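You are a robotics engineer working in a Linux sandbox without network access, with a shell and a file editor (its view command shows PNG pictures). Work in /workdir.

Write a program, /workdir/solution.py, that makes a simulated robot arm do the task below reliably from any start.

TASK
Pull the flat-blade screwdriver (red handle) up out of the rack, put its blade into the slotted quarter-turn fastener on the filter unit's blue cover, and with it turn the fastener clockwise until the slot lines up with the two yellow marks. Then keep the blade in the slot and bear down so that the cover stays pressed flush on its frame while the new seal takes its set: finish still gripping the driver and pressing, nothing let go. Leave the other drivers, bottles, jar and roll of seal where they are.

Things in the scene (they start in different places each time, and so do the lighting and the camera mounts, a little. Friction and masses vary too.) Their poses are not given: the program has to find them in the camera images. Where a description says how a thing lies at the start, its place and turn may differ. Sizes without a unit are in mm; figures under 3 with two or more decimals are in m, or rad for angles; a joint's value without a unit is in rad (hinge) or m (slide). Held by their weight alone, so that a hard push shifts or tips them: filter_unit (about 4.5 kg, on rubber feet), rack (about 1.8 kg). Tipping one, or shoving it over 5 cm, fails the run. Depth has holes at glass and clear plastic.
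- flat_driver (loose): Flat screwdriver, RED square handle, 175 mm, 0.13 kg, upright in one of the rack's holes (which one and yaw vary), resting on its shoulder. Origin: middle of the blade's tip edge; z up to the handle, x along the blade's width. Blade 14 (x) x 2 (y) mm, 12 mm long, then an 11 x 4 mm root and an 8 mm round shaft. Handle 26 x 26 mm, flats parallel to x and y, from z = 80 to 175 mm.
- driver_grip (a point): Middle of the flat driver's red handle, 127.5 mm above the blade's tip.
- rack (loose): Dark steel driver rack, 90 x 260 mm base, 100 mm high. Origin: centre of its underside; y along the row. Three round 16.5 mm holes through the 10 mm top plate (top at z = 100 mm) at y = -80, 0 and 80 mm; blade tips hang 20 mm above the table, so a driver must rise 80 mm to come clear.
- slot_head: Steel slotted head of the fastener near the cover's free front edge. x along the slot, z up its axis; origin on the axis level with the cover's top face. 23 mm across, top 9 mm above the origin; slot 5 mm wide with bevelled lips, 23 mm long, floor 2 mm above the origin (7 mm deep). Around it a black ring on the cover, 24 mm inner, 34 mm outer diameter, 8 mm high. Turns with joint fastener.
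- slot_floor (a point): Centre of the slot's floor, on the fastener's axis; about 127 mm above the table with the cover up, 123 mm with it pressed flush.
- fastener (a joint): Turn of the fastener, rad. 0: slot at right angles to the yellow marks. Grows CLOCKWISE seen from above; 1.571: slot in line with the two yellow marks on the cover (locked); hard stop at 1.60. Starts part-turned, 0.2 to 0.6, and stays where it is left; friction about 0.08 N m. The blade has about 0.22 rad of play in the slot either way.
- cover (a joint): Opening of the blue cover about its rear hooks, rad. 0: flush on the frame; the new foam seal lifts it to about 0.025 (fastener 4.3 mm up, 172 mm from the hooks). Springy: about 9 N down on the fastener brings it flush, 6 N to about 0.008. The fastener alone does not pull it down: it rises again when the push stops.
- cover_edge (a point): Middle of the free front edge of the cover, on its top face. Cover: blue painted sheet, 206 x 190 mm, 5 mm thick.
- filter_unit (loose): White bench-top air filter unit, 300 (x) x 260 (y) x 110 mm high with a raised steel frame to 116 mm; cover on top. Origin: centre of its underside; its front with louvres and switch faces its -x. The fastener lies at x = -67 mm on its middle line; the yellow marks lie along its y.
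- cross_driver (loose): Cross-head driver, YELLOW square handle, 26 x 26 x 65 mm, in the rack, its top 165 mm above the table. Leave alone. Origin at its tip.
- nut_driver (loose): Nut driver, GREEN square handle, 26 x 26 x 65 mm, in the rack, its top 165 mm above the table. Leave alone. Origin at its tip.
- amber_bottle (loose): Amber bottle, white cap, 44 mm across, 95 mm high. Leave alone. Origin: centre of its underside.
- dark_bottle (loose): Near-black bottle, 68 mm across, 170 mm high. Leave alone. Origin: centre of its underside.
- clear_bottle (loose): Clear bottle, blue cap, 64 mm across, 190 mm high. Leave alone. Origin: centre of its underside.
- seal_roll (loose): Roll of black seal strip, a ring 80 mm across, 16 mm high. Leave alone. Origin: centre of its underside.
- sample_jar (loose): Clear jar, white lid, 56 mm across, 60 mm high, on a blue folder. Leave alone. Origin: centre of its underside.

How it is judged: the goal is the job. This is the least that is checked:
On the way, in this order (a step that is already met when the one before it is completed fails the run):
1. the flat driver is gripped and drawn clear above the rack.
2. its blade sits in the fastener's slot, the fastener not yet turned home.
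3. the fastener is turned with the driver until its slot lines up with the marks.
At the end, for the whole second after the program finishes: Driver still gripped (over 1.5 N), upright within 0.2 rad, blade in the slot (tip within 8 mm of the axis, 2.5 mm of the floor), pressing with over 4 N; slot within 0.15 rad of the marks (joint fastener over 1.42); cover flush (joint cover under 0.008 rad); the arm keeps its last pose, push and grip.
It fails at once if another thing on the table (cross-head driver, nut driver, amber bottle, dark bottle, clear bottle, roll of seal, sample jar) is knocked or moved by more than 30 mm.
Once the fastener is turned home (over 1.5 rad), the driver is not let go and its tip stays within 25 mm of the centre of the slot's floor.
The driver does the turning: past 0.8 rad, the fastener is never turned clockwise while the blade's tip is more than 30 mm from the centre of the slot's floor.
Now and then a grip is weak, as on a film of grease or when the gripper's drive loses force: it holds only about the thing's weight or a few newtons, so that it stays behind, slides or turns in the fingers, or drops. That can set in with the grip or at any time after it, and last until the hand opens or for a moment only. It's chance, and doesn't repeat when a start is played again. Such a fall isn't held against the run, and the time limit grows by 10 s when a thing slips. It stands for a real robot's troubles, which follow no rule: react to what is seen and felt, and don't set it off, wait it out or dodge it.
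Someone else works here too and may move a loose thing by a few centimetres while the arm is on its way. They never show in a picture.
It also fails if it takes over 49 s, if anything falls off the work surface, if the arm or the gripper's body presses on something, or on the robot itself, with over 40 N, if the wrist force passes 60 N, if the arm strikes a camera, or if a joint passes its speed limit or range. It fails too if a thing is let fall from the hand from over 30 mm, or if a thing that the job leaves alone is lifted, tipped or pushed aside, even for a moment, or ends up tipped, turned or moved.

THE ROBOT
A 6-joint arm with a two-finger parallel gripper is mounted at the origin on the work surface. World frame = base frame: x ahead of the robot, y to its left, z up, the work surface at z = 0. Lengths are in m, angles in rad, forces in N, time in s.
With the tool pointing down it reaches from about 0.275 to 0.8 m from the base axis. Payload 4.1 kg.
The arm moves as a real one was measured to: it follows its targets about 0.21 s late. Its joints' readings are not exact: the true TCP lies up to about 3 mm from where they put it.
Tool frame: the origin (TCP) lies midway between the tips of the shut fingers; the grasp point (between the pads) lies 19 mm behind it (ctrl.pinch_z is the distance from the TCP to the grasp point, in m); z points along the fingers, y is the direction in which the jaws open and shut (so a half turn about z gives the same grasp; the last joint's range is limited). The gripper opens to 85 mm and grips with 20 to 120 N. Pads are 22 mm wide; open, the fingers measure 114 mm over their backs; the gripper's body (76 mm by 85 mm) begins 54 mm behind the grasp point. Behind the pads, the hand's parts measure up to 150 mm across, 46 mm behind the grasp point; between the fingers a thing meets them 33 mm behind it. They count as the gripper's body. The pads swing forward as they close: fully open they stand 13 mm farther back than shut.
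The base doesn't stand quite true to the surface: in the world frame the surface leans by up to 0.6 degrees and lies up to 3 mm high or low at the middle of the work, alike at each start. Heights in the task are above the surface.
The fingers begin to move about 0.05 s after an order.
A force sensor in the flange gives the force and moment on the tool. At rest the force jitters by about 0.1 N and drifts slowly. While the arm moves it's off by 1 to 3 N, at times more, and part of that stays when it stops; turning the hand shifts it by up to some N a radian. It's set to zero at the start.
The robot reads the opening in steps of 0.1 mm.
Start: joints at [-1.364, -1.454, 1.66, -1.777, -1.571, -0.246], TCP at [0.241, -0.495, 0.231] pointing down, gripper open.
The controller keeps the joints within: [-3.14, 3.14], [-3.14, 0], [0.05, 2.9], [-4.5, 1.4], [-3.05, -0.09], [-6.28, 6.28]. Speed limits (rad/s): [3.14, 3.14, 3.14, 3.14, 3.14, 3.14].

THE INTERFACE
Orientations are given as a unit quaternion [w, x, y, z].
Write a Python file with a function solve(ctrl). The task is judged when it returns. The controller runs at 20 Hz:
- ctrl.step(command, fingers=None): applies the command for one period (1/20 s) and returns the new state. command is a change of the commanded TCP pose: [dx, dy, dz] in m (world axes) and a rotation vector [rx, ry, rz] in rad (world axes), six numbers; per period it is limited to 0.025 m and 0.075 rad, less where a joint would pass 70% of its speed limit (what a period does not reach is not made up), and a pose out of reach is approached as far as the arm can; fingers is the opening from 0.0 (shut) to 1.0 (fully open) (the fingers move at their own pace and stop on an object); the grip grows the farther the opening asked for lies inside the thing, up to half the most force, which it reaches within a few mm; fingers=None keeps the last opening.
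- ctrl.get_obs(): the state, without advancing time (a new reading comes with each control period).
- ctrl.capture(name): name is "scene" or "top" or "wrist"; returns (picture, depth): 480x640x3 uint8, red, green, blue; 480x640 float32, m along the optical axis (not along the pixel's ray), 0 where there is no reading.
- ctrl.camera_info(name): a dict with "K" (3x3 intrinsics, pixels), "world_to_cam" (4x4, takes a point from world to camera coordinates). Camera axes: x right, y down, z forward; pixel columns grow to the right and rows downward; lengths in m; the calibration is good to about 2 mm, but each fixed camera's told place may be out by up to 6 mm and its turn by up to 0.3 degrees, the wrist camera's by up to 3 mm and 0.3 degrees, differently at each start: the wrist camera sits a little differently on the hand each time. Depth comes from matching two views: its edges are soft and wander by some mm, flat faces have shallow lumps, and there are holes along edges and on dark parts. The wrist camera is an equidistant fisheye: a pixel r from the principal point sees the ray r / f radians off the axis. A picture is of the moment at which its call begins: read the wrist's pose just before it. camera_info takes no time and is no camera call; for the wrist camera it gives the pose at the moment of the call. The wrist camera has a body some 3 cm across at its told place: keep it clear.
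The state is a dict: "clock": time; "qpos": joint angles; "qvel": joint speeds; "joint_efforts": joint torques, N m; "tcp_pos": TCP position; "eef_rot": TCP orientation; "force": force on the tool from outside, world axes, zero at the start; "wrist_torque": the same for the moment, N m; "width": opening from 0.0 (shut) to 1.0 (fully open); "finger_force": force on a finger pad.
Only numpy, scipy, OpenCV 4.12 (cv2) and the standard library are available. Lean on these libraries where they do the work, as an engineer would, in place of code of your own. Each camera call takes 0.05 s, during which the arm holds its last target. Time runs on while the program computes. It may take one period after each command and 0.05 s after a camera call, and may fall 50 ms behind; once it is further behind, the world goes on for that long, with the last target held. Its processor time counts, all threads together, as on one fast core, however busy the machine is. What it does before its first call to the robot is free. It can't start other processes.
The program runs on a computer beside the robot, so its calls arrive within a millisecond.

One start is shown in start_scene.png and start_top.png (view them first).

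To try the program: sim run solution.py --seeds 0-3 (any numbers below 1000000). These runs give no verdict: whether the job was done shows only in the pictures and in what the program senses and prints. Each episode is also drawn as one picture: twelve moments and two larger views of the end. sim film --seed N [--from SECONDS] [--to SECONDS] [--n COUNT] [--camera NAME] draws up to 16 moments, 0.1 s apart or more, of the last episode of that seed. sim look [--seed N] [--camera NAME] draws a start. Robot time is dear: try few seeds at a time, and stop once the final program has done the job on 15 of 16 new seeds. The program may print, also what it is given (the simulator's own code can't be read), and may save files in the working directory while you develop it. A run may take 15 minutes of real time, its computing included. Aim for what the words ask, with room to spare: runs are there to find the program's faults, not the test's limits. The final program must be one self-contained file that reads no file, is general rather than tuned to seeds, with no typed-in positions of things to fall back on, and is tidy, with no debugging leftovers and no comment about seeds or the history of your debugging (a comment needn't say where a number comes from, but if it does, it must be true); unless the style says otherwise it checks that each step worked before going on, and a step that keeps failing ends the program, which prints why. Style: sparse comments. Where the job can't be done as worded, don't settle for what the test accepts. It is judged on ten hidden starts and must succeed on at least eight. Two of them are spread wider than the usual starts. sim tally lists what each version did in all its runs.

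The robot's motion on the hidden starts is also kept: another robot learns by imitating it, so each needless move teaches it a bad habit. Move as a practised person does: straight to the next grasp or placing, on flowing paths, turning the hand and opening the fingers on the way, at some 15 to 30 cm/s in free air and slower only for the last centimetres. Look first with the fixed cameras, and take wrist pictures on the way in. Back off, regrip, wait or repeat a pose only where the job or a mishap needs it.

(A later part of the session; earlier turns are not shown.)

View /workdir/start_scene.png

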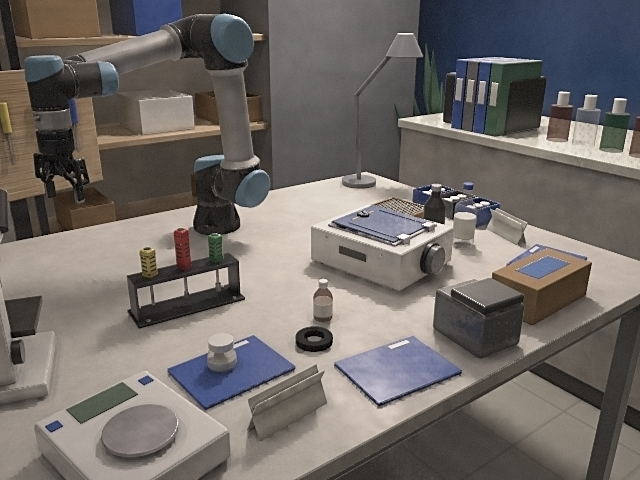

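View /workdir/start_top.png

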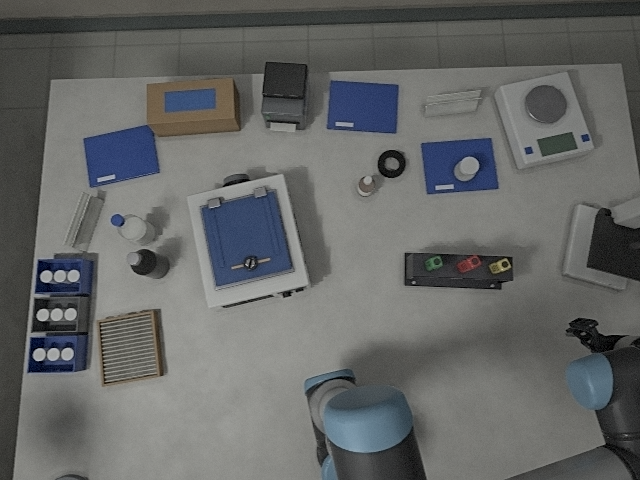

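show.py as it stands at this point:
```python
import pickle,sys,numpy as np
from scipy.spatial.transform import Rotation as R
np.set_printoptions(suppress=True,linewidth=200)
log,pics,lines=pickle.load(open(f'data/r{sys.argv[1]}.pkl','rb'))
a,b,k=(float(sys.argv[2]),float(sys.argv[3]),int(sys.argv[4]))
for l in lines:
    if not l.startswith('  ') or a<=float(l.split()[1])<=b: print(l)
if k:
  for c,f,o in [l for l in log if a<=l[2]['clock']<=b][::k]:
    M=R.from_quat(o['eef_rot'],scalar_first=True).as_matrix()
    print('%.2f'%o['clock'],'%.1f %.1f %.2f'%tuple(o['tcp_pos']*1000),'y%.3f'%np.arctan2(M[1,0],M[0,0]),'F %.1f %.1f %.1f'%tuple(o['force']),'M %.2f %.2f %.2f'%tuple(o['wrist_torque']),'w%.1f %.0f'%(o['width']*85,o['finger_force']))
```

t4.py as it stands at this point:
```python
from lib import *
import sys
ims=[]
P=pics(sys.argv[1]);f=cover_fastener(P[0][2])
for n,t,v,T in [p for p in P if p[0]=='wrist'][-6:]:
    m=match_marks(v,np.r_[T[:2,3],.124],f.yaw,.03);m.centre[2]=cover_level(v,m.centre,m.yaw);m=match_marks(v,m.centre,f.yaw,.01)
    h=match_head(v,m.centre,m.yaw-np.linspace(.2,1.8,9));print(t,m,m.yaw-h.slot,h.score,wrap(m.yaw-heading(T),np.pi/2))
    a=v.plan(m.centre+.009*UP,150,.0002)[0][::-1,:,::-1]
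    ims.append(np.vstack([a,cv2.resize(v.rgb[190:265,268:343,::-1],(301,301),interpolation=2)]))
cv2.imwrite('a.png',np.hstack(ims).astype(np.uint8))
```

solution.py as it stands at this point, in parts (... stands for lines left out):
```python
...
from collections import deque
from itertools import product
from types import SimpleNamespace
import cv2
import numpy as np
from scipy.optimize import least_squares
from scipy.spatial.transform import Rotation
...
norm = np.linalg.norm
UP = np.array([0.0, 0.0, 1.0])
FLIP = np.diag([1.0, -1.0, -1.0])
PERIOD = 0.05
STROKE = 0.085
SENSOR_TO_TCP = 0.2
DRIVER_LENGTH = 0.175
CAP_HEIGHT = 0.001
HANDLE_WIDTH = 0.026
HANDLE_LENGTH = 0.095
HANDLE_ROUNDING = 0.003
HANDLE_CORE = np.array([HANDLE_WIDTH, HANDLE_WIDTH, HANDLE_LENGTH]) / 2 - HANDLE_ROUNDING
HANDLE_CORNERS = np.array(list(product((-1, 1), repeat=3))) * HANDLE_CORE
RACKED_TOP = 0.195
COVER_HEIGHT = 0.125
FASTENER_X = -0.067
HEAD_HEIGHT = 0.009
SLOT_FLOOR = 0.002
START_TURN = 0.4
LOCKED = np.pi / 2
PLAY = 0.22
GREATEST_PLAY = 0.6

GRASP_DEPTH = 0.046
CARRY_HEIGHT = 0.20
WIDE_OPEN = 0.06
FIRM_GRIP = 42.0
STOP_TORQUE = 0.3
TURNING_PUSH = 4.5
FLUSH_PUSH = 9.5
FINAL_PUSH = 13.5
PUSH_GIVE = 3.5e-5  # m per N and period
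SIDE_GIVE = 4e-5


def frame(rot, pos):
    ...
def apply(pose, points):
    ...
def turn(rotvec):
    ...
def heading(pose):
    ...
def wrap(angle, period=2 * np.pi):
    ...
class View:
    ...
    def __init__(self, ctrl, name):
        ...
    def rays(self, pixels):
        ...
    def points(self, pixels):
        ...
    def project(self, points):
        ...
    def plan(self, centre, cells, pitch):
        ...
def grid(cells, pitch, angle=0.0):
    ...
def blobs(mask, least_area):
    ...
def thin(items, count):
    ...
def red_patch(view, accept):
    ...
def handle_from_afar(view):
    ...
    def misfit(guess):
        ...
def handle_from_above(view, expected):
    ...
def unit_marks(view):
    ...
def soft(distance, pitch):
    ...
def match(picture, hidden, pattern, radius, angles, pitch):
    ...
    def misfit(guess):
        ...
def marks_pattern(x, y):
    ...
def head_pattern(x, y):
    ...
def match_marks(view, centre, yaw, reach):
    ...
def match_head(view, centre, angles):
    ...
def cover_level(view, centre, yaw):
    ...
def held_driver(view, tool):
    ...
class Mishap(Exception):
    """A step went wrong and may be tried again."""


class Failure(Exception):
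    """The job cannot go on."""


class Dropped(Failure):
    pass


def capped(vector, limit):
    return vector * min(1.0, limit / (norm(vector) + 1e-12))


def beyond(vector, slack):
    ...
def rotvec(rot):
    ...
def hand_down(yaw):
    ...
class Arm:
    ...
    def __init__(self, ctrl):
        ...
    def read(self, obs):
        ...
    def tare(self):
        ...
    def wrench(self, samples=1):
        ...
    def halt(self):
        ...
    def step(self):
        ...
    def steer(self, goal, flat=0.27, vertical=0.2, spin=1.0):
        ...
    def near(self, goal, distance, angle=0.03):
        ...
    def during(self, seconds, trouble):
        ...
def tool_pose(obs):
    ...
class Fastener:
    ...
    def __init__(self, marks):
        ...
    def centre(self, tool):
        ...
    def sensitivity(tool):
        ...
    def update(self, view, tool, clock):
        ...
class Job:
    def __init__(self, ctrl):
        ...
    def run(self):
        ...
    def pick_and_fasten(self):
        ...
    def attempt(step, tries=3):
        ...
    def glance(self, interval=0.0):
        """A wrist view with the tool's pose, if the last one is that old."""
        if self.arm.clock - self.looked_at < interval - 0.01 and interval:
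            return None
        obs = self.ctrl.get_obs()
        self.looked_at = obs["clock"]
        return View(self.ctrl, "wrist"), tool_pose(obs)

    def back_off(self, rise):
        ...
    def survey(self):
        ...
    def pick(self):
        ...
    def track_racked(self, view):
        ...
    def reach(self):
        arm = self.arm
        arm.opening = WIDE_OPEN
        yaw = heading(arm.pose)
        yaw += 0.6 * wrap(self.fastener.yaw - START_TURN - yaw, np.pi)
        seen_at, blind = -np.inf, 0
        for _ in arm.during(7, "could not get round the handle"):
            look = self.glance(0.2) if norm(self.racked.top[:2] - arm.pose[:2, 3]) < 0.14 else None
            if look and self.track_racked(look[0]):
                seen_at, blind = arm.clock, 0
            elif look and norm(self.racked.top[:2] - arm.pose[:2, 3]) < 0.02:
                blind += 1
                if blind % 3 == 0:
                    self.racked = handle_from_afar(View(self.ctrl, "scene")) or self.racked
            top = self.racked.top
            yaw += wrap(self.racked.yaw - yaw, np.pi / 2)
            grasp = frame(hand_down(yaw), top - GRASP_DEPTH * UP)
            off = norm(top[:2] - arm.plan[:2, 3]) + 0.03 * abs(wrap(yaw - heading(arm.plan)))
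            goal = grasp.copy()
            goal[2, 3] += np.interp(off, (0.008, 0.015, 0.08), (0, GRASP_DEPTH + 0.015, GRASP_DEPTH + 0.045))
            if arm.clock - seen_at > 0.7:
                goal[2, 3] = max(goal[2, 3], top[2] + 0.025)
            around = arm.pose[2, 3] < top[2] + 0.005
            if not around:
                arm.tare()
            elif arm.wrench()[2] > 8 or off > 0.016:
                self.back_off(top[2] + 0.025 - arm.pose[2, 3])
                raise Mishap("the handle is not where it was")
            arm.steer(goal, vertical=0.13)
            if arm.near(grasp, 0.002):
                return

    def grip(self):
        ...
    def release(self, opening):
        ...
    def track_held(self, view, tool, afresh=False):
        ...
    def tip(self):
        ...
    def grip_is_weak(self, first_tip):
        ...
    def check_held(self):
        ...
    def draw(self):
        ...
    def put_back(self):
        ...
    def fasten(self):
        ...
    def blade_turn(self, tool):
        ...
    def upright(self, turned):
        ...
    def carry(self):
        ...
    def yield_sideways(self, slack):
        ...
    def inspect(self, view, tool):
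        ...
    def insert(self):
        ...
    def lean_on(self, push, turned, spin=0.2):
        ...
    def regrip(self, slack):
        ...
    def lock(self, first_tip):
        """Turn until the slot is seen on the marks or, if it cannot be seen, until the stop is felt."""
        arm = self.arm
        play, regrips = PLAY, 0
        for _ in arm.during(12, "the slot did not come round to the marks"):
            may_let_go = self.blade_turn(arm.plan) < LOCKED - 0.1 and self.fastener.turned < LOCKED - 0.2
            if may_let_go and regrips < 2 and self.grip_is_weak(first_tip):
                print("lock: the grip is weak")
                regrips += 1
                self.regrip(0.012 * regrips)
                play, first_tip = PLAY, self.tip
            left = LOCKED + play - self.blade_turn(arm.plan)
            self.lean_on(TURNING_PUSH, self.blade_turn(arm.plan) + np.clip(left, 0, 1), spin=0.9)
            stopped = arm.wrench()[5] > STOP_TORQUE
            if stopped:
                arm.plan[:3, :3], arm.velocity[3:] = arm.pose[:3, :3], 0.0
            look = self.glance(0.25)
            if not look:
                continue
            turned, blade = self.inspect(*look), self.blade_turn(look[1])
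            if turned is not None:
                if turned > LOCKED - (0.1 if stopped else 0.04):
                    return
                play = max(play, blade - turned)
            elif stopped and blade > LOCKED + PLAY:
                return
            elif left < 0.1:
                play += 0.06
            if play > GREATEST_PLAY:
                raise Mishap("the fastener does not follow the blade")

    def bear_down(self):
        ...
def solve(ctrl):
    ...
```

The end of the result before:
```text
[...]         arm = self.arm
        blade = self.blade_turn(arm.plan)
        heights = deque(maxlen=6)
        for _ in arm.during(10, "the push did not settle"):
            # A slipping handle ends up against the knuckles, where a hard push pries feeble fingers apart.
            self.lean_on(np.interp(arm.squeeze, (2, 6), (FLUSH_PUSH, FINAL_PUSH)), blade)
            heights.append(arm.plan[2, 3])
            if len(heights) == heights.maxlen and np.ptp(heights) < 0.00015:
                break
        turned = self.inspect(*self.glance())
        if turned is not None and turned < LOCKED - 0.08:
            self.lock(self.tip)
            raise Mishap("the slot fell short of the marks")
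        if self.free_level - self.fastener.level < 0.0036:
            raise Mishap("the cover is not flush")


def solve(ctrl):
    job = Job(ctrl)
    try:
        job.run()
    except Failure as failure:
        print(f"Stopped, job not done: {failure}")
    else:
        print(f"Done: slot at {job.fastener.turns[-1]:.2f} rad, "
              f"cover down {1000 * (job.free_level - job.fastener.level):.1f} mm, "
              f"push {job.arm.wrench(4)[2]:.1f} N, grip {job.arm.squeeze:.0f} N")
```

```bash
cd /workdir; python3 - <<'E'
exec(open('ed.py').read())
rep('''        yaw += 0.6 * wrap(self.fastener.yaw - START_TURN - yaw, np.pi)
''','''        if norm(self.racked.top[:2] - arm.pose[:2, 3]) > 0.05:
            # Of the handle's four sides, favour the one on the way to the slot's heading.
            yaw += 0.6 * wrap(self.fastener.yaw - START_TURN - yaw, np.pi)
''')
rep("if self.arm.clock - self.looked_at < interval - 0.01 and interval:","if interval and self.arm.clock - self.looked_at < interval - 0.01:")
rep('''class Dropped(Failure):
    pass''','''class Dropped(Failure):
    """The driver has left the hand."""''')
save()
open('solution.py','w').write(''.join(l for l in s.splitlines(True) if '#DBG' not in l))
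E
sim run solution.py --seeds 100-107 | grep -v drawn
```

```text
seed 100: ran (12.5 s)
  peaks (forces smoothed over 0.04 s; joint_speed as a share of its limit): {'wrist_N': 11.22, 'joint_speed': 0.44}
  printed:
    Done: slot at 1.57 rad, cover down 5.2 mm, push 13.0 N, grip 61 N
seed 101: ran (12.0 s)
  peaks (forces smoothed over 0.04 s; joint_speed as a share of its limit): {'wrist_N': 11.27, 'joint_speed': 0.31}
  printed:
    Done: slot at 1.59 rad, cover down 5.1 mm, push 12.8 N, grip 60 N
seed 102: ran (12.75 s)
  peaks (forces smoothed over 0.04 s; joint_speed as a share of its limit): {'wrist_N': 11.5, 'joint_speed': 0.35}
  printed:
    Done: slot at 1.59 rad, cover down 5.4 mm, push 12.9 N, grip 60 N
seed 103: ran (12.6 s)
  peaks (forces smoothed over 0.04 s; joint_speed as a share of its limit): {'wrist_N': 12.26, 'joint_speed': 0.47}
  printed:
    Done: slot at 1.59 rad, cover down 5.4 mm, push 12.9 N, grip 60 N
seed 104: ran (12.3 s)
  peaks (forces smoothed over 0.04 s; joint_speed as a share of its limit): {'wrist_N': 11.73, 'joint_speed': 0.54}
  printed:
    Done: slot at 1.59 rad, cover down 5.4 mm, push 12.9 N, grip 60 N
seed 105: ran (16.75 s)
  peaks (forces smoothed over 0.04 s; joint_speed as a share of its limit): {'wrist_N': 12.03, 'joint_speed': 0.31}
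  printed:
    bear_down: the slot fell short of the marks
    bear_down: the slot fell short of the marks
    Done: slot at 1.50 rad, cover down 5.6 mm, push 12.9 N, grip 61 N
seed 106: ran (12.4 s)
  peaks (forces smoothed over 0.04 s; joint_speed as a share of its limit): {'wrist_N': 11.86, 'joint_speed': 0.31}
  printed:
    Done: slot at 1.57 rad, cover down 5.6 mm, push 12.9 N, grip 61 N
seed 107: ran (12.25 s)
  peaks (forces smoothed over 0.04 s; joint_speed as a share of its limit): {'wrist_N': 11.72, 'joint_speed': 0.31}
  printed:
    Done: slot at 1.58 rad, cover down 5.3 mm, push 13.1 N, grip 61 N
8 run
```

```bash
cd /workdir; rm data/r*; sim run dev.py --seeds 105 | grep -v drawn; k=$(ls data/r*.pkl | sed 's/data.r//;s/.pkl//'); python3 show.py $k 5 20 0 | grep -v ' H '; python3 show.py $k 8.5 20 8 | grep -v '^ '; sed -i 's/cover_fastener/unit_marks/' t4.py; python3 t4.py $k
```

View /workdir/a.png

```text
seed 105: ran (17.85 s)
  peaks (forces smoothed over 0.04 s; joint_speed as a share of its limit): {'wrist_N': 12.03, 'joint_speed': 0.31}
  printed:
    12.70 end turned 1.471 blade 1.83 sunk 5.7 push 12.8 tip [ -1.    1.8 128.7] gap [-0.7 -1.6 -0.3] jut [1.3 2.1 3.2] e [-1.   1.8] Mz 0.33
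    13.20 bear_down: the slot fell short of the marks
    14.20 end turned 1.483 blade 1.83 sunk 5.6 push 13.0 tip [ -1.1   1.9 128.7] gap [-0.9 -1.4 -0.2] jut [1.3 2.1 3.2] e [-1.   1.8] Mz 0.31
    14.45 bear_down: the slot fell short of the marks
    15.45 end turned 1.496 blade 1.83 sunk 5.6 push 12.9 tip [ -1.1   1.8 128.7] gap [-0.8 -1.4 -0.3] jut [1.3 2.1 3.2] e [-1.   1.8] Mz 0.31
    15.45 Done: slot at 1.50 rad, cover down 5.6 mm, push 12.9 N, grip 61 N
    data/r89207.pkl T 15.45 fz end 11.6 -> 11.9 sq 61 weak [] [] 0
1 run
  F 6.35 [403.  315.3 128.8] [-5.9 -7.7] [-0.   0.1] yaw -0.003 sc 0.95 turn 0.288 sc 0.90 [ 1.  -0.9  0. ]
  F 6.60 [402.1 315.1 128.7] [-0.9 -0.2] [-0.3 -0.3] yaw -0.003 sc 0.96 turn 0.302 sc 0.90 [0.8 0.2 0. ]
  F 6.80 [402.  314.9 128.6] [-0.4 -0.2] [-0.8 -0.6] yaw -0.005 sc 0.98 turn 0.284 sc 0.93 [ 0.9 -0.   0. ]
  F 7.00 [401.8 314.6 128.6] [-0.3 -0.4] [-1.1 -0.7] yaw -0.002 sc 0.97 turn 0.273 sc 0.82 [ 0.7 -0.2  0. ]
  F 7.95 [401.3 314.5 126.2] [-0.6 -0.2] [-1.3 -1. ] yaw -0.002 sc 0.94 turn 0.299 sc 0.78 [ 0.6 -0.6  0. ]
  G 7.95 [ 0.4  0.1 -0.5] blade 0.285 0.29907040404478274
  F 8.20 [401.3 314.6 126.1] [-0.3 -0.1] [-1.3 -0.9] yaw -0.004 sc 0.96 turn 0.291 sc 0.79 [ 0.7 -0.7  0. ]
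  G 8.20 [ 0.5  0.2 -0.3] blade 0.312 0.2909825770129372
  F 8.45 [401.1 314.8 126.4] [-0.5  0.1] [-1.1  0.2] yaw -0.009 sc 0.97 turn 0.294 sc 0.76 [ 1.1 -0.8  0. ]
  G 8.45 [ 0.5 -0.1 -0.3] blade 0.461 0.2944120715109532
  F 8.70 [401.  315.2 126.3] [-0.4  0.2] [-1.   0.9] yaw -0.010 sc 0.98 turn 0.317 sc 0.69 [ 1.  -0.9  0. ]
  G 8.70 [ 0.4 -0.5 -0.2] blade 0.677 0.31737325576780856
  F 8.95 [400.6 315.9 126.3] [-0.4  0.4] [-1.1  1.6] yaw -0.006 sc 0.98 turn 0.549 sc 0.69 [ 1.2 -1.7  0. ]
  G 8.95 [ 0.3 -0.9 -0.1] blade 0.905 0.549129673945944
  F 9.20 [400.5 316.7 126.4] [-0.2  0.4] [-1.1  2.1] yaw -0.005 sc 0.97 turn 0.779 sc 0.70 [ 1.  -2.1  0. ]
  G 9.20 [ 0.1 -1.3 -0.1] blade 1.131 0.7792607649288982
  F 9.45 [400.5 316.7 126.3] [-0.1 -0.4] [-0.9  1.9] yaw -0.005 sc 0.96 turn 0.992 sc 0.72 [ 0.9 -1.2  0. ]
  G 9.45 [-0.1 -1.  -0. ] blade 1.356 0.9924706776166858
  F 9.70 [401.  317.8 126.3] [0.3 0.6] [-1.2  2.1] yaw -0.017 sc 0.96 turn 1.223 sc 0.68 [ 0.2 -2.5  0. ]
  G 9.70 [-0.5 -1.7 -0.1] blade 1.570 1.2231595514963771
  F 9.95 [401.  317.1 126.3] [-0.1 -0.8] [-1.1  1.8] yaw -0.008 sc 0.97 turn 1.387 sc 0.69 [ 0.3 -0.7  0. ]
  G 9.95 [-0.7 -1.3 -0. ] blade 1.751 1.386740595152611
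  F 10.20 [400.9 317.5 126.5] [-0.2  0. ] [-1.1  1.8] yaw -0.002 sc 0.96 turn 1.423 sc 0.73 [ 0.7 -1.3  0. ]
  G 10.20 [-0.6 -1.4 -0.2] blade 1.770 1.4234170598038112
  F 10.45 [400.9 317.5 126.3] [-0.1 -0. ] [-1.1  1.8] yaw -0.002 sc 0.95 turn 1.432 sc 0.75 [ 0.7 -1.   0. ]
  G 10.45 [-0.7 -1.6 -0.1] blade 1.783 1.4316133446838368
  F 10.70 [400.8 317.4 126.4] [-0.1 -0.1] [-1.   1.8] yaw 0.000 sc 0.95 turn 1.438 sc 0.76 [ 0.9 -1.1  0. ]
  G 10.70 [-0.7 -1.6 -0.1] blade 1.799 1.4383809024612935
  F 10.95 [400.9 317.6 126.3] [-0.   0.1] [-1.   1.8] yaw -0.002 sc 0.95 turn 1.452 sc 0.76 [ 0.8 -1.5  0. ]
  G 10.95 [-0.7 -1.5 -0. ] blade 1.810 1.4518525007246235
  F 11.20 [400.8 317.4 126.3] [-0.1 -0.2] [-1.   1.8] yaw 0.000 sc 0.95 turn 1.482 sc 0.78 [ 0.9 -1.   0. ]
  G 11.20 [-0.7 -1.5 -0. ] blade 1.826 1.4817299659842413
  F 12.65 [400.7 318.  123. ] [-0.2  0.5] [-1.   1.8] yaw -0.003 sc 0.99 turn 1.471 sc 0.76 [ 0.4 -2.2  0. ]
  G 12.65 [-0.7 -1.6 -0.3] blade 1.823 1.4712634126345432
end turned 1.471 blade 1.83 sunk 5.7 push 12.8 tip [ -1.    1.8 128.7] gap [-0.7 -1.6 -0.3] jut [1.3 2.1 3.2] e [-1.   1.8] Mz 0.33
  F 12.90 [400.7 317.3 123.1] [-0.  -0.4] [-1.   1.8] yaw -0.003 sc 0.95 turn 1.467 sc 0.75 [ 0.2 -0.9  0. ]
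  G 12.90 [-0.9 -1.3 -0.3] blade 1.823 1.466567320769434
  F 13.15 [400.7 317.6 123.9] [-0.1  0.1] [-1.   1.8] yaw -0.002 sc 0.94 turn 1.491 sc 0.74 [ 0.5 -1.   0. ]
  G 13.15 [-1.  -1.5 -0.2] blade 1.834 1.4910258248302062
bear_down: the slot fell short of the marks
  F 14.15 [400.8 317.7 123.1] [0.1 0.1] [-1.   1.8] yaw -0.004 sc 0.95 turn 1.483 sc 0.75 [ 0.1 -1.5  0. ]
  G 14.15 [-0.9 -1.4 -0.2] blade 1.832 1.483463371804131
end turned 1.483 blade 1.83 sunk 5.6 push 13.0 tip [ -1.1   1.9 128.7] gap [-0.9 -1.4 -0.2] jut [1.3 2.1 3.2] e [-1.   1.8] Mz 0.31
  F 14.40 [400.7 317.4 123.3] [-0.  -0.2] [-1.   1.8] yaw -0.003 sc 0.95 turn 1.494 sc 0.74 [ 0.3 -0.9  0. ]
  G 14.40 [-0.8 -1.3 -0.3] blade 1.833 1.4941085395454357
bear_down: the slot fell short of the marks
  F 15.40 [400.8 317.6 123. ] [0.  0.2] [-1.   1.8] yaw -0.004 sc 0.95 turn 1.496 sc 0.77 [ 0.4 -1.3  0. ]
  G 15.40 [-0.8 -1.4 -0.3] blade 1.832 1.4958274297210785
end turned 1.496 blade 1.83 sunk 5.6 push 12.9 tip [ -1.1   1.8 128.7] gap [-0.8 -1.4 -0.3] jut [1.3 2.1 3.2] e [-1.   1.8] Mz 0.31
Done: slot at 1.50 rad, cover down 5.6 mm, push 12.9 N, grip 61 N
end turned 1.471 blade 1.83 sunk 5.7 push 12.8 tip [ -1.    1.8 128.7] gap [-0.7 -1.6 -0.3] jut [1.3 2.1 3.2] e [-1.   1.8] Mz 0.33
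bear_down: the slot fell short of the marks
end turned 1.483 blade 1.83 sunk 5.6 push 13.0 tip [ -1.1   1.9 128.7] gap [-0.9 -1.4 -0.2] jut [1.3 2.1 3.2] e [-1.   1.8] Mz 0.31
bear_down: the slot fell short of the marks
end turned 1.496 blade 1.83 sunk 5.6 push 12.9 tip [ -1.1   1.8 128.7] gap [-0.8 -1.4 -0.3] jut [1.3 2.1 3.2] e [-1.   1.8] Mz 0.31
Done: slot at 1.50 rad, cover down 5.6 mm, push 12.9 N, grip 61 N
8.55 403.5 315.1 256.80 y-0.557 F -2.7 -2.1 3.3 M -0.88 0.48 -0.02 w25.3 60
9.05 402.9 314.7 256.94 y-1.003 F -0.8 -1.3 3.1 M -0.49 0.27 0.08 w25.3 59
9.55 402.2 315.1 257.00 y-1.453 F 0.9 -2.1 2.8 M -0.80 0.33 0.16 w25.3 59
10.05 401.9 315.2 256.95 y-1.757 F 1.1 -2.7 2.4 M -0.63 0.61 0.19 w25.3 59
10.55 401.6 314.8 257.00 y-1.788 F 2.6 -2.3 3.1 M -0.18 0.07 0.21 w25.3 59
11.05 401.4 314.7 256.98 y-1.815 F 3.0 -1.7 3.0 M -0.04 -0.04 0.22 w25.3 59
11.50 401.4 314.5 256.51 y-1.827 F 2.7 -1.3 4.3 M 0.17 0.05 0.20 w25.3 59
11.90 401.5 314.6 254.77 y-1.825 F 1.5 -1.5 7.5 M 0.11 0.50 0.20 w25.3 60
12.30 401.4 314.6 253.73 y-1.825 F 1.3 -1.2 10.8 M 0.03 0.67 0.21 w25.3 61
12.75 401.2 314.6 253.39 y-1.825 F 2.4 -1.8 11.4 M 0.04 0.30 0.22 w25.3 61
13.25 400.7 314.4 254.74 y-1.839 F 4.6 -1.6 7.4 M 0.05 -0.61 0.22 w25.3 60
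13.65 401.1 314.5 254.31 y-1.836 F 3.1 -1.7 9.3 M 0.12 -0.12 0.21 w25.3 60
14.05 401.1 314.5 253.62 y-1.836 F 2.2 -1.5 11.6 M 0.04 0.15 0.19 w25.3 61
14.55 400.9 314.4 254.20 y-1.836 F 3.3 -1.3 8.9 M 0.19 -0.30 0.19 w25.3 60
14.95 401.1 314.4 253.94 y-1.836 F 2.3 -0.9 10.2 M 0.24 -0.03 0.19 w25.3 60
15.35 401.1 314.4 253.46 y-1.836 F 2.1 -1.0 11.6 M 0.18 0.15 0.20 w25.3 61
15.80 401.1 314.4 253.33 y-1.836 F 2.0 -1.2 12.0 M 0.18 0.20 0.20 w25.3 61
16.20 401.1 314.4 253.33 y-1.836 F 2.3 -1.3 11.9 M 0.17 0.20 0.19 w25.3 61
12.9 namespace(centre=array([0.4007, 0.3176, 0.1231]), yaw=np.float64(-0.0037010382386762413), score=np.float64(0.9504248364217918)) 1.4691287499751644 0.7516161471743594 0.25095296697141345
13.15 namespace(centre=array([0.4009, 0.3175, 0.1239]), yaw=np.float64(-0.006908044815827086), score=np.float64(0.9544151974080134)) 1.4799634117585825 0.7467925696664114 0.25814871783062365
14.15 namespace(centre=array([0.4008, 0.3177, 0.123 ]), yaw=np.float64(-0.0033858812469730135), score=np.float64(0.9469917879460654)) 1.4837921551064543 0.754419527469316 0.2615879801220111
14.4 namespace(centre=array([0.4008, 0.3176, 0.1234]), yaw=np.float64(-0.005003027876450414), score=np.float64(0.9559558219127579)) 1.501827355356642 0.7436851264126215 0.25995887338488455
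15.4 namespace(centre=array([0.4008, 0.3176, 0.123 ]), yaw=np.float64(-0.003995957305559286), score=np.float64(0.9473867019143988)) 1.4925152545175864 0.7730398041530603 0.2608575403416289
16.45 namespace(centre=array([0.4008, 0.3176, 0.1229]), yaw=np.float64(-0.0042053411441940695), score=np.float64(0.950089106108746)) 1.4762724704287005 0.7680500336656736 0.26064810372794067
```

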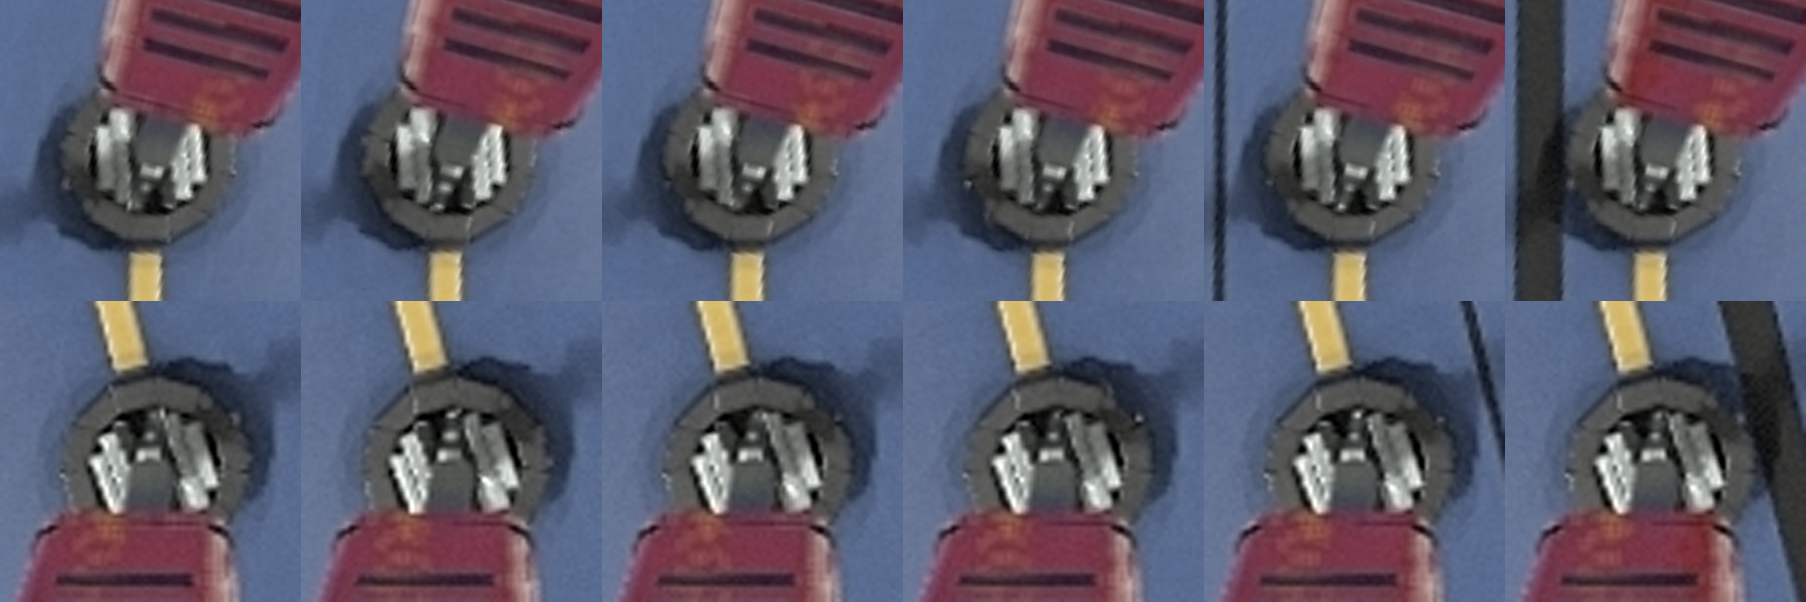

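```bash
cd /workdir; python3 - <<'E'
exec(open('ed.py').read())
rep("STOP_TORQUE = 0.3\n","STOP_TORQUE = 0.18\n")
rep("play, regrips = PLAY, 0","play, regrips, running_torque = PLAY, 0, arm.wrench(4)[5]")
rep('''            stopped = arm.wrench()[5] > STOP_TORQUE
''','''            # The torque's reading drifts as the hand turns, so the stop is felt as a rise near the end.
            if self.blade_turn(arm.pose) < LOCKED + 0.1:
                running_torque = arm.wrench(4)[5]
            stopped = arm.wrench()[5] - running_torque > STOP_TORQUE
''')
rep("(0.1 if stopped else 0.04)","(0.07 if stopped else 0.04)")
save()
open('solution.py','w').write(''.join(l for l in s.splitlines(True) if '#DBG' not in l))
E
sim run solution.py --seeds 105 | grep -v drawn; sim run solution.py --seeds 200-215
```

```text
seed 105: ran (12.95 s)
  peaks (forces smoothed over 0.04 s; joint_speed as a share of its limit): {'wrist_N': 11.41, 'joint_speed': 0.31}
  printed:
    Done: slot at 1.57 rad, cover down 5.5 mm, push 13.1 N, grip 60 N
1 run
seed 200: ran (12.15 s)
  peaks (forces smoothed over 0.04 s; joint_speed as a share of its limit): {'wrist_N': 11.23, 'joint_speed': 0.51}
  printed:
    Done: slot at 1.59 rad, cover down 5.3 mm, push 12.9 N, grip 60 N
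seed 201: ran (11.2 s)
  peaks (forces smoothed over 0.04 s; joint_speed as a share of its limit): {'wrist_N': 12.14, 'joint_speed': 0.31}
  printed:
    Done: slot at 1.59 rad, cover down 5.6 mm, push 12.8 N, grip 61 N
seed 202: ran (11.85 s)
  peaks (forces smoothed over 0.04 s; joint_speed as a share of its limit): {'wrist_N': 11.69, 'joint_speed': 0.36}
  printed:
    Done: slot at 1.55 rad, cover down 5.5 mm, push 12.9 N, grip 61 N
seed 203: ran (12.35 s)
  peaks (forces smoothed over 0.04 s; joint_speed as a share of its limit): {'wrist_N': 12.5, 'joint_speed': 0.52}
  printed:
    Done: slot at 1.60 rad, cover down 5.7 mm, push 12.9 N, grip 61 N
seed 204: ran (12.95 s)
  peaks (forces smoothed over 0.04 s; joint_speed as a share of its limit): {'wrist_N': 11.48, 'joint_speed': 0.31}
  printed:
    Done: slot at 1.57 rad, cover down 5.5 mm, push 12.8 N, grip 61 N
seed 205: ran (12.3 s)
  peaks (forces smoothed over 0.04 s; joint_speed as a share of its limit): {'wrist_N': 12.33, 'joint_speed': 0.31}
  printed:
    Done: slot at 1.57 rad, cover down 5.7 mm, push 12.7 N, grip 60 N
seed 206: ran (12.75 s)
  peaks (forces smoothed over 0.04 s; joint_speed as a share of its limit): {'wrist_N': 12.4, 'joint_speed': 0.33}
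  printed:
    Done: slot at 1.59 rad, cover down 5.8 mm, push 12.8 N, grip 61 N
seed 207: ran (13.6 s)
  peaks (forces smoothed over 0.04 s; joint_speed as a share of its limit): {'wrist_N': 11.05, 'joint_speed': 0.53}; upsets: ['filter_unit was moved 16 mm at 6.2 s']
  printed:
    fasten: the blade is not in the slot
    Done: slot at 1.59 rad, cover down 5.2 mm, push 12.8 N, grip 61 N
seed 208: ran (12.05 s)
  peaks (forces smoothed over 0.04 s; joint_speed as a share of its limit): {'wrist_N': 11.5, 'joint_speed': 0.31}
  printed:
    Done: slot at 1.58 rad, cover down 5.3 mm, push 12.9 N, grip 61 N
seed 209: ran (11.7 s)
  peaks (forces smoothed over 0.04 s; joint_speed as a share of its limit): {'wrist_N': 11.65, 'joint_speed': 0.37}
  printed:
    Done: slot at 1.58 rad, cover down 5.5 mm, push 12.9 N, grip 61 N
seed 210: ran (12.1 s)
  peaks (forces smoothed over 0.04 s; joint_speed as a share of its limit): {'wrist_N': 12.26, 'joint_speed': 0.55}
  printed:
    Done: slot at 1.60 rad, cover down 5.3 mm, push 12.8 N, grip 61 N
seed 211: ran (13.0 s)
  peaks (forces smoothed over 0.04 s; joint_speed as a share of its limit): {'wrist_N': 11.99, 'joint_speed': 0.5}
  printed:
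    Done: slot at 1.59 rad, cover down 5.3 mm, push 12.8 N, grip 61 N
seed 212: ran (12.35 s)
  peaks (forces smoothed over 0.04 s; joint_speed as a share of its limit): {'wrist_N': 11.42, 'joint_speed': 0.34}
  printed:
    Done: slot at 1.57 rad, cover down 5.6 mm, push 12.8 N, grip 61 N
seed 213: ran (12.3 s)
  peaks (forces smoothed over 0.04 s; joint_speed as a share of its limit): {'wrist_N': 11.68, 'joint_speed': 0.31}
  printed:
    Done: slot at 1.58 rad, cover down 5.4 mm, push 12.8 N, grip 61 N
seed 214: ran (14.65 s)
  peaks (forces smoothed over 0.04 s; joint_speed as a share of its limit): {'wrist_N': 11.5, 'joint_speed': 0.46}
  printed:
    Done: slot at 1.59 rad, cover down 5.5 mm, push 12.8 N, grip 61 N
seed 215: ran (12.3 s)
  peaks (forces smoothed over 0.04 s; joint_speed as a share of its limit): {'wrist_N': 11.95, 'joint_speed': 0.31}
  printed:
    Done: slot at 1.56 rad, cover down 5.6 mm, push 13.0 N, grip 61 N
seed 200 drawn, picture: /workdir/pics/film_66_200.png
seed 201 drawn, picture: /workdir/pics/film_66_201.png
seed 202 drawn, picture: /workdir/pics/film_66_202.png
seed 203 drawn, picture: /workdir/pics/film_66_203.png
seed 204 drawn, picture: /workdir/pics/film_66_204.png
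seed 205 drawn, picture: /workdir/pics/film_66_205.png
seed 206 drawn, picture: /workdir/pics/film_66_206.png
seed 207 drawn, picture: /workdir/pics/film_66_207.png
seed 208 drawn, picture: /workdir/pics/film_66_208.png
seed 209 drawn, picture: /workdir/pics/film_66_209.png
seed 210 drawn, picture: /workdir/pics/film_66_210.png
seed 211 drawn, picture: /workdir/pics/film_66_211.png
seed 212 drawn, picture: /workdir/pics/film_66_212.png
seed 213 drawn, picture: /workdir/pics/film_66_213.png
seed 214 drawn, picture: /workdir/pics/film_66_214.png
seed 215 drawn, picture: /workdir/pics/film_66_215.png
16 run
```

```bash
cd /workdir; python3 - <<'E'
import cv2,numpy as np
t=[cv2.resize(cv2.imread(f'pics/film_66_{s}.png')[850:950,240:340],(400,400),interpolation=2) for s in range(200,216)]
cv2.imwrite('a.png',np.vstack([np.hstack(t[i:i+4]) for i in (0,4,8,12)]))
E
sim tally | tail -22; grep -n -i -E "dbg|seed|open\(|pickle" solution.py; for c in $(grep -oE '^[A-Z_]+ =' solution.py | tr -d ' ='); do [ $(grep -cw $c solution.py) -lt 2 ] && echo unused $c; done; for c in $(grep -oP 'def \K\w+' solution.py); do [ $(grep -cw $c solution.py) -lt 2 ] && echo unused $c; done; sed -n 1,50p solution.py
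```

View /workdir/a.png

View /workdir/pics/film_66_214.png

```text
versions 1-6: 29 runs
version 7, dev.py: 1 runs, on seeds 15; peak wrist force 12 N, highest fall 0 mm, largest shift of a thing to be left alone 0 mm
version 8, dev.py: 2 runs, on seeds 8-9; peak wrist force 12 N, highest fall 0 mm, largest shift of a thing to be left alone 0 mm
version 9, dev.py: 1 runs, on seeds 10; peak wrist force 12 N, highest fall 0 mm, largest shift of a thing to be left alone 0 mm
version 10, dev.py: 1 runs, on seeds 11; peak wrist force 12 N, highest fall 0 mm, largest shift of a thing to be left alone 0 mm
version 11, dev.py: 1 runs, on seeds 10; peak wrist force 2 N, highest fall 47 mm, largest shift of a thing to be left alone 0 mm
version 12, dev.py: 1 runs, on seeds 12; peak wrist force 12 N, highest fall 0 mm, largest shift of a thing to be left alone 0 mm
version 13, dev.py: 1 runs, on seeds 10; peak wrist force 12 N, highest fall 0 mm, largest shift of a thing to be left alone 0 mm
version 14, dev.py: 1 runs, on seeds 12; peak wrist force 12 N, highest fall 0 mm, largest shift of a thing to be left alone 0 mm
version 15, dev.py: 2 runs, on seeds 19-20; peak wrist force 12 N, highest fall 0 mm, largest shift of a thing to be left alone 0 mm
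version 16, solution.py: 8 runs, on seeds 100-107; peak wrist force 12 N, highest fall 0 mm, largest shift of a thing to be left alone 0 mm
version 17, dev.py: 1 runs, on seeds 105; peak wrist force 12 N, highest fall 0 mm, largest shift of a thing to be left alone 0 mm
version 18, solution.py as it stands: 17 runs, on seeds 105,200-215; peak wrist force 12 N, highest fall 0 mm, largest shift of a thing to be left alone 0 mm
unused solve
"""Draw the flat driver from its rack, lock the quarter-turn fastener with it, and bear down."""
from collections import deque
from itertools import product
from types import SimpleNamespace

import cv2
import numpy as np
from scipy.optimize import least_squares
from scipy.spatial.transform import Rotation

cv2.setNumThreads(1)
norm = np.linalg.norm
UP = np.array([0.0, 0.0, 1.0])
FLIP = np.diag([1.0, -1.0, -1.0])

PERIOD = 0.05
STROKE = 0.085
SENSOR_TO_TCP = 0.2

DRIVER_LENGTH = 0.175
CAP_HEIGHT = 0.001
HANDLE_WIDTH = 0.026
HANDLE_LENGTH = 0.095
HANDLE_ROUNDING = 0.003
HANDLE_CORE = np.array([HANDLE_WIDTH, HANDLE_WIDTH, HANDLE_LENGTH]) / 2 - HANDLE_ROUNDING
HANDLE_CORNERS = np.array(list(product((-1, 1), repeat=3))) * HANDLE_CORE
RACKED_TOP = 0.195
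COVER_HEIGHT = 0.125
FASTENER_X = -0.067
HEAD_HEIGHT = 0.009
SLOT_FLOOR = 0.002
START_TURN = 0.4
LOCKED = np.pi / 2
PLAY = 0.22
GREATEST_PLAY = 0.6

GRASP_DEPTH = 0.046
CARRY_HEIGHT = 0.20
WIDE_OPEN = 0.06
FIRM_GRIP = 42.0
STOP_TORQUE = 0.18
TURNING_PUSH = 4.5
FLUSH_PUSH = 9.5
FINAL_PUSH = 13.5
PUSH_GIVE = 3.5e-5  # m per N and period
SIDE_GIVE = 4e-5


def frame(rot, pos):
    pose = np.eye(4)
```

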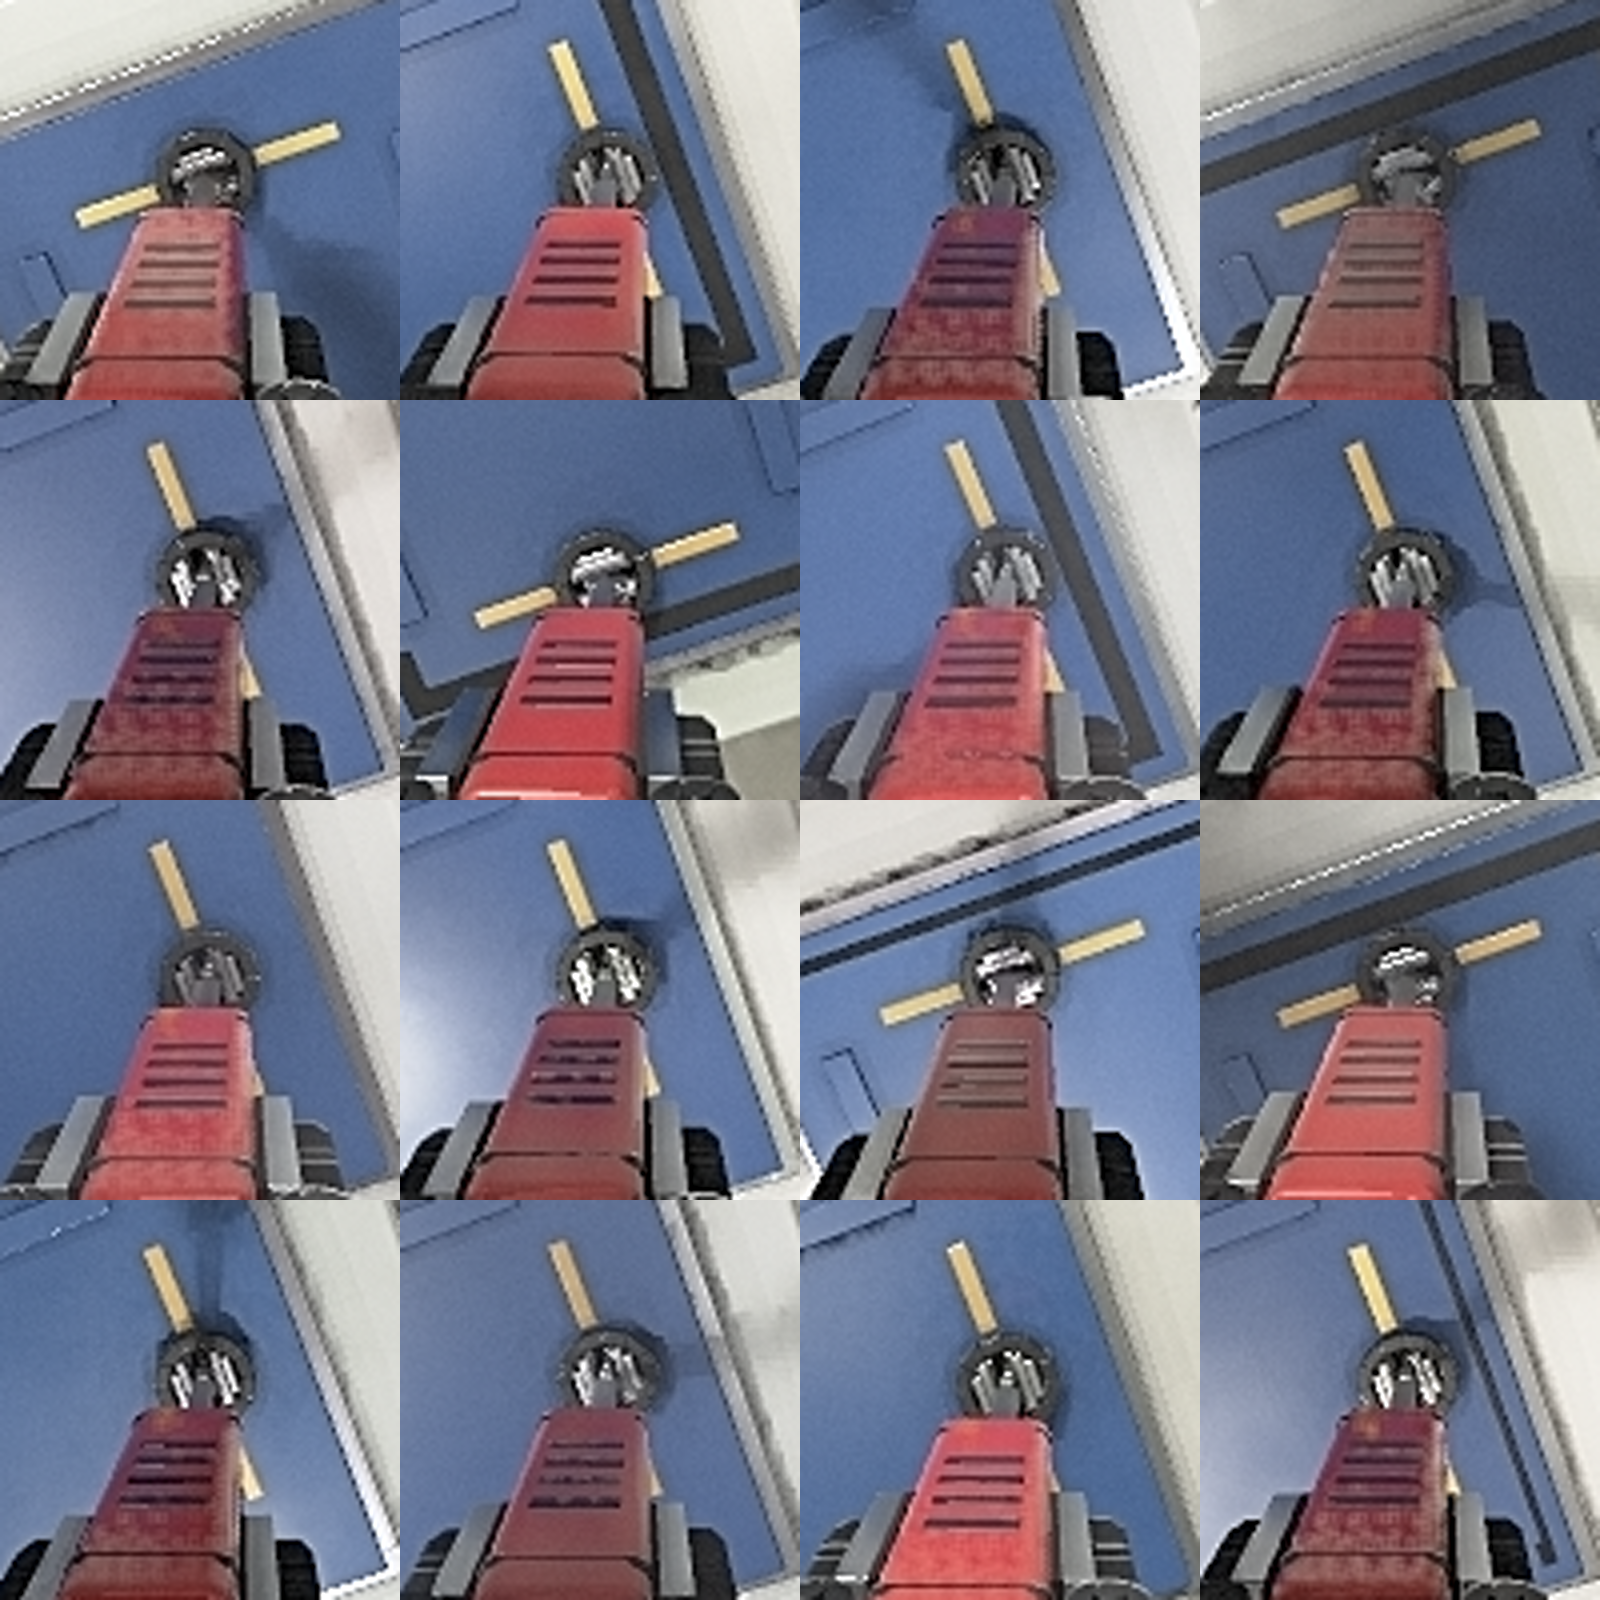

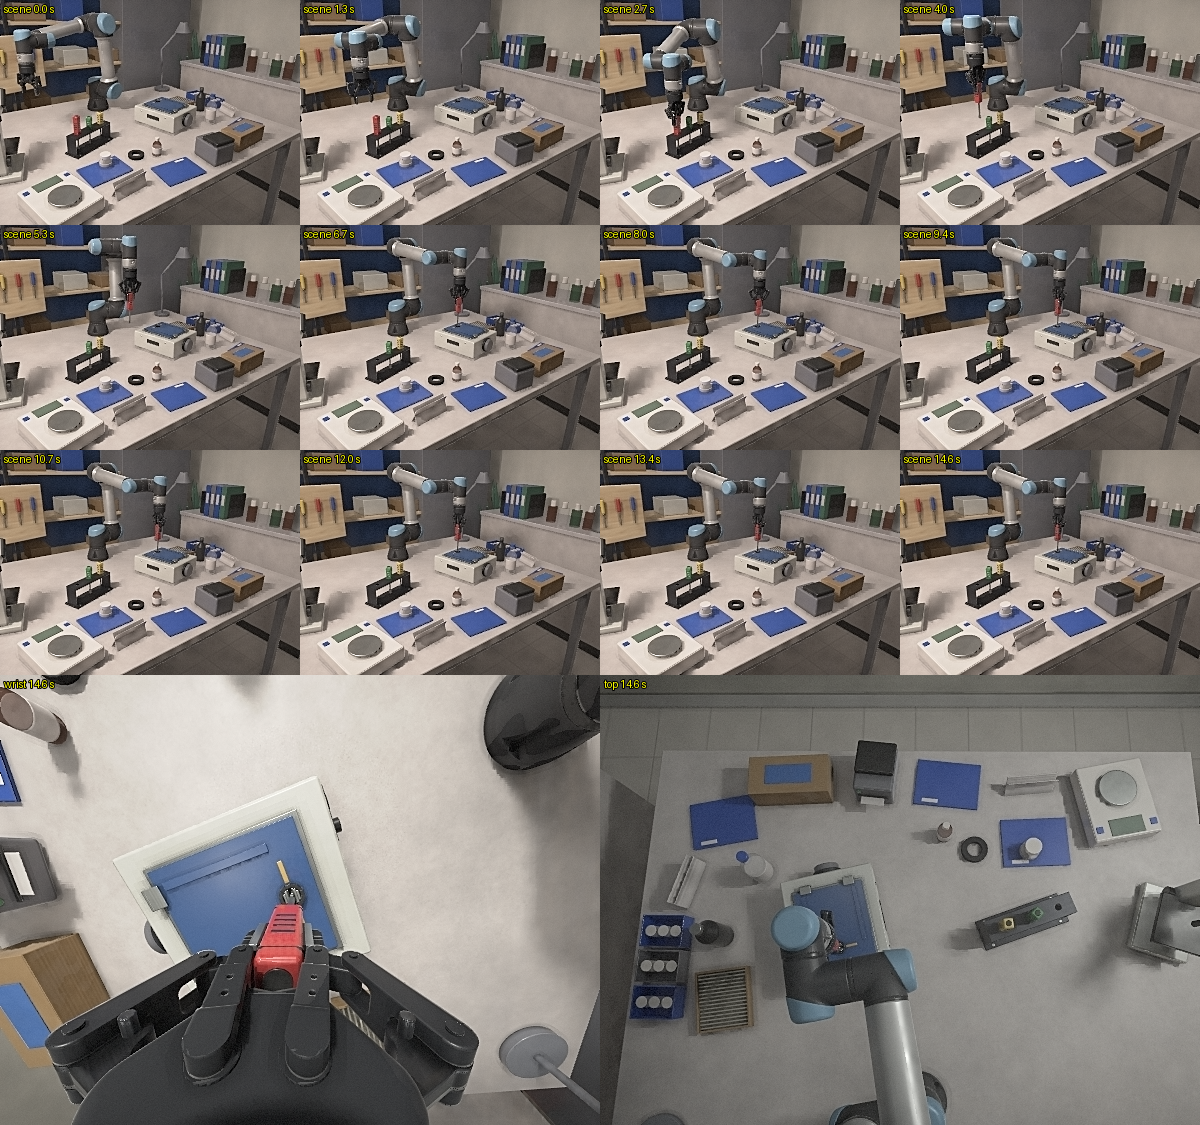

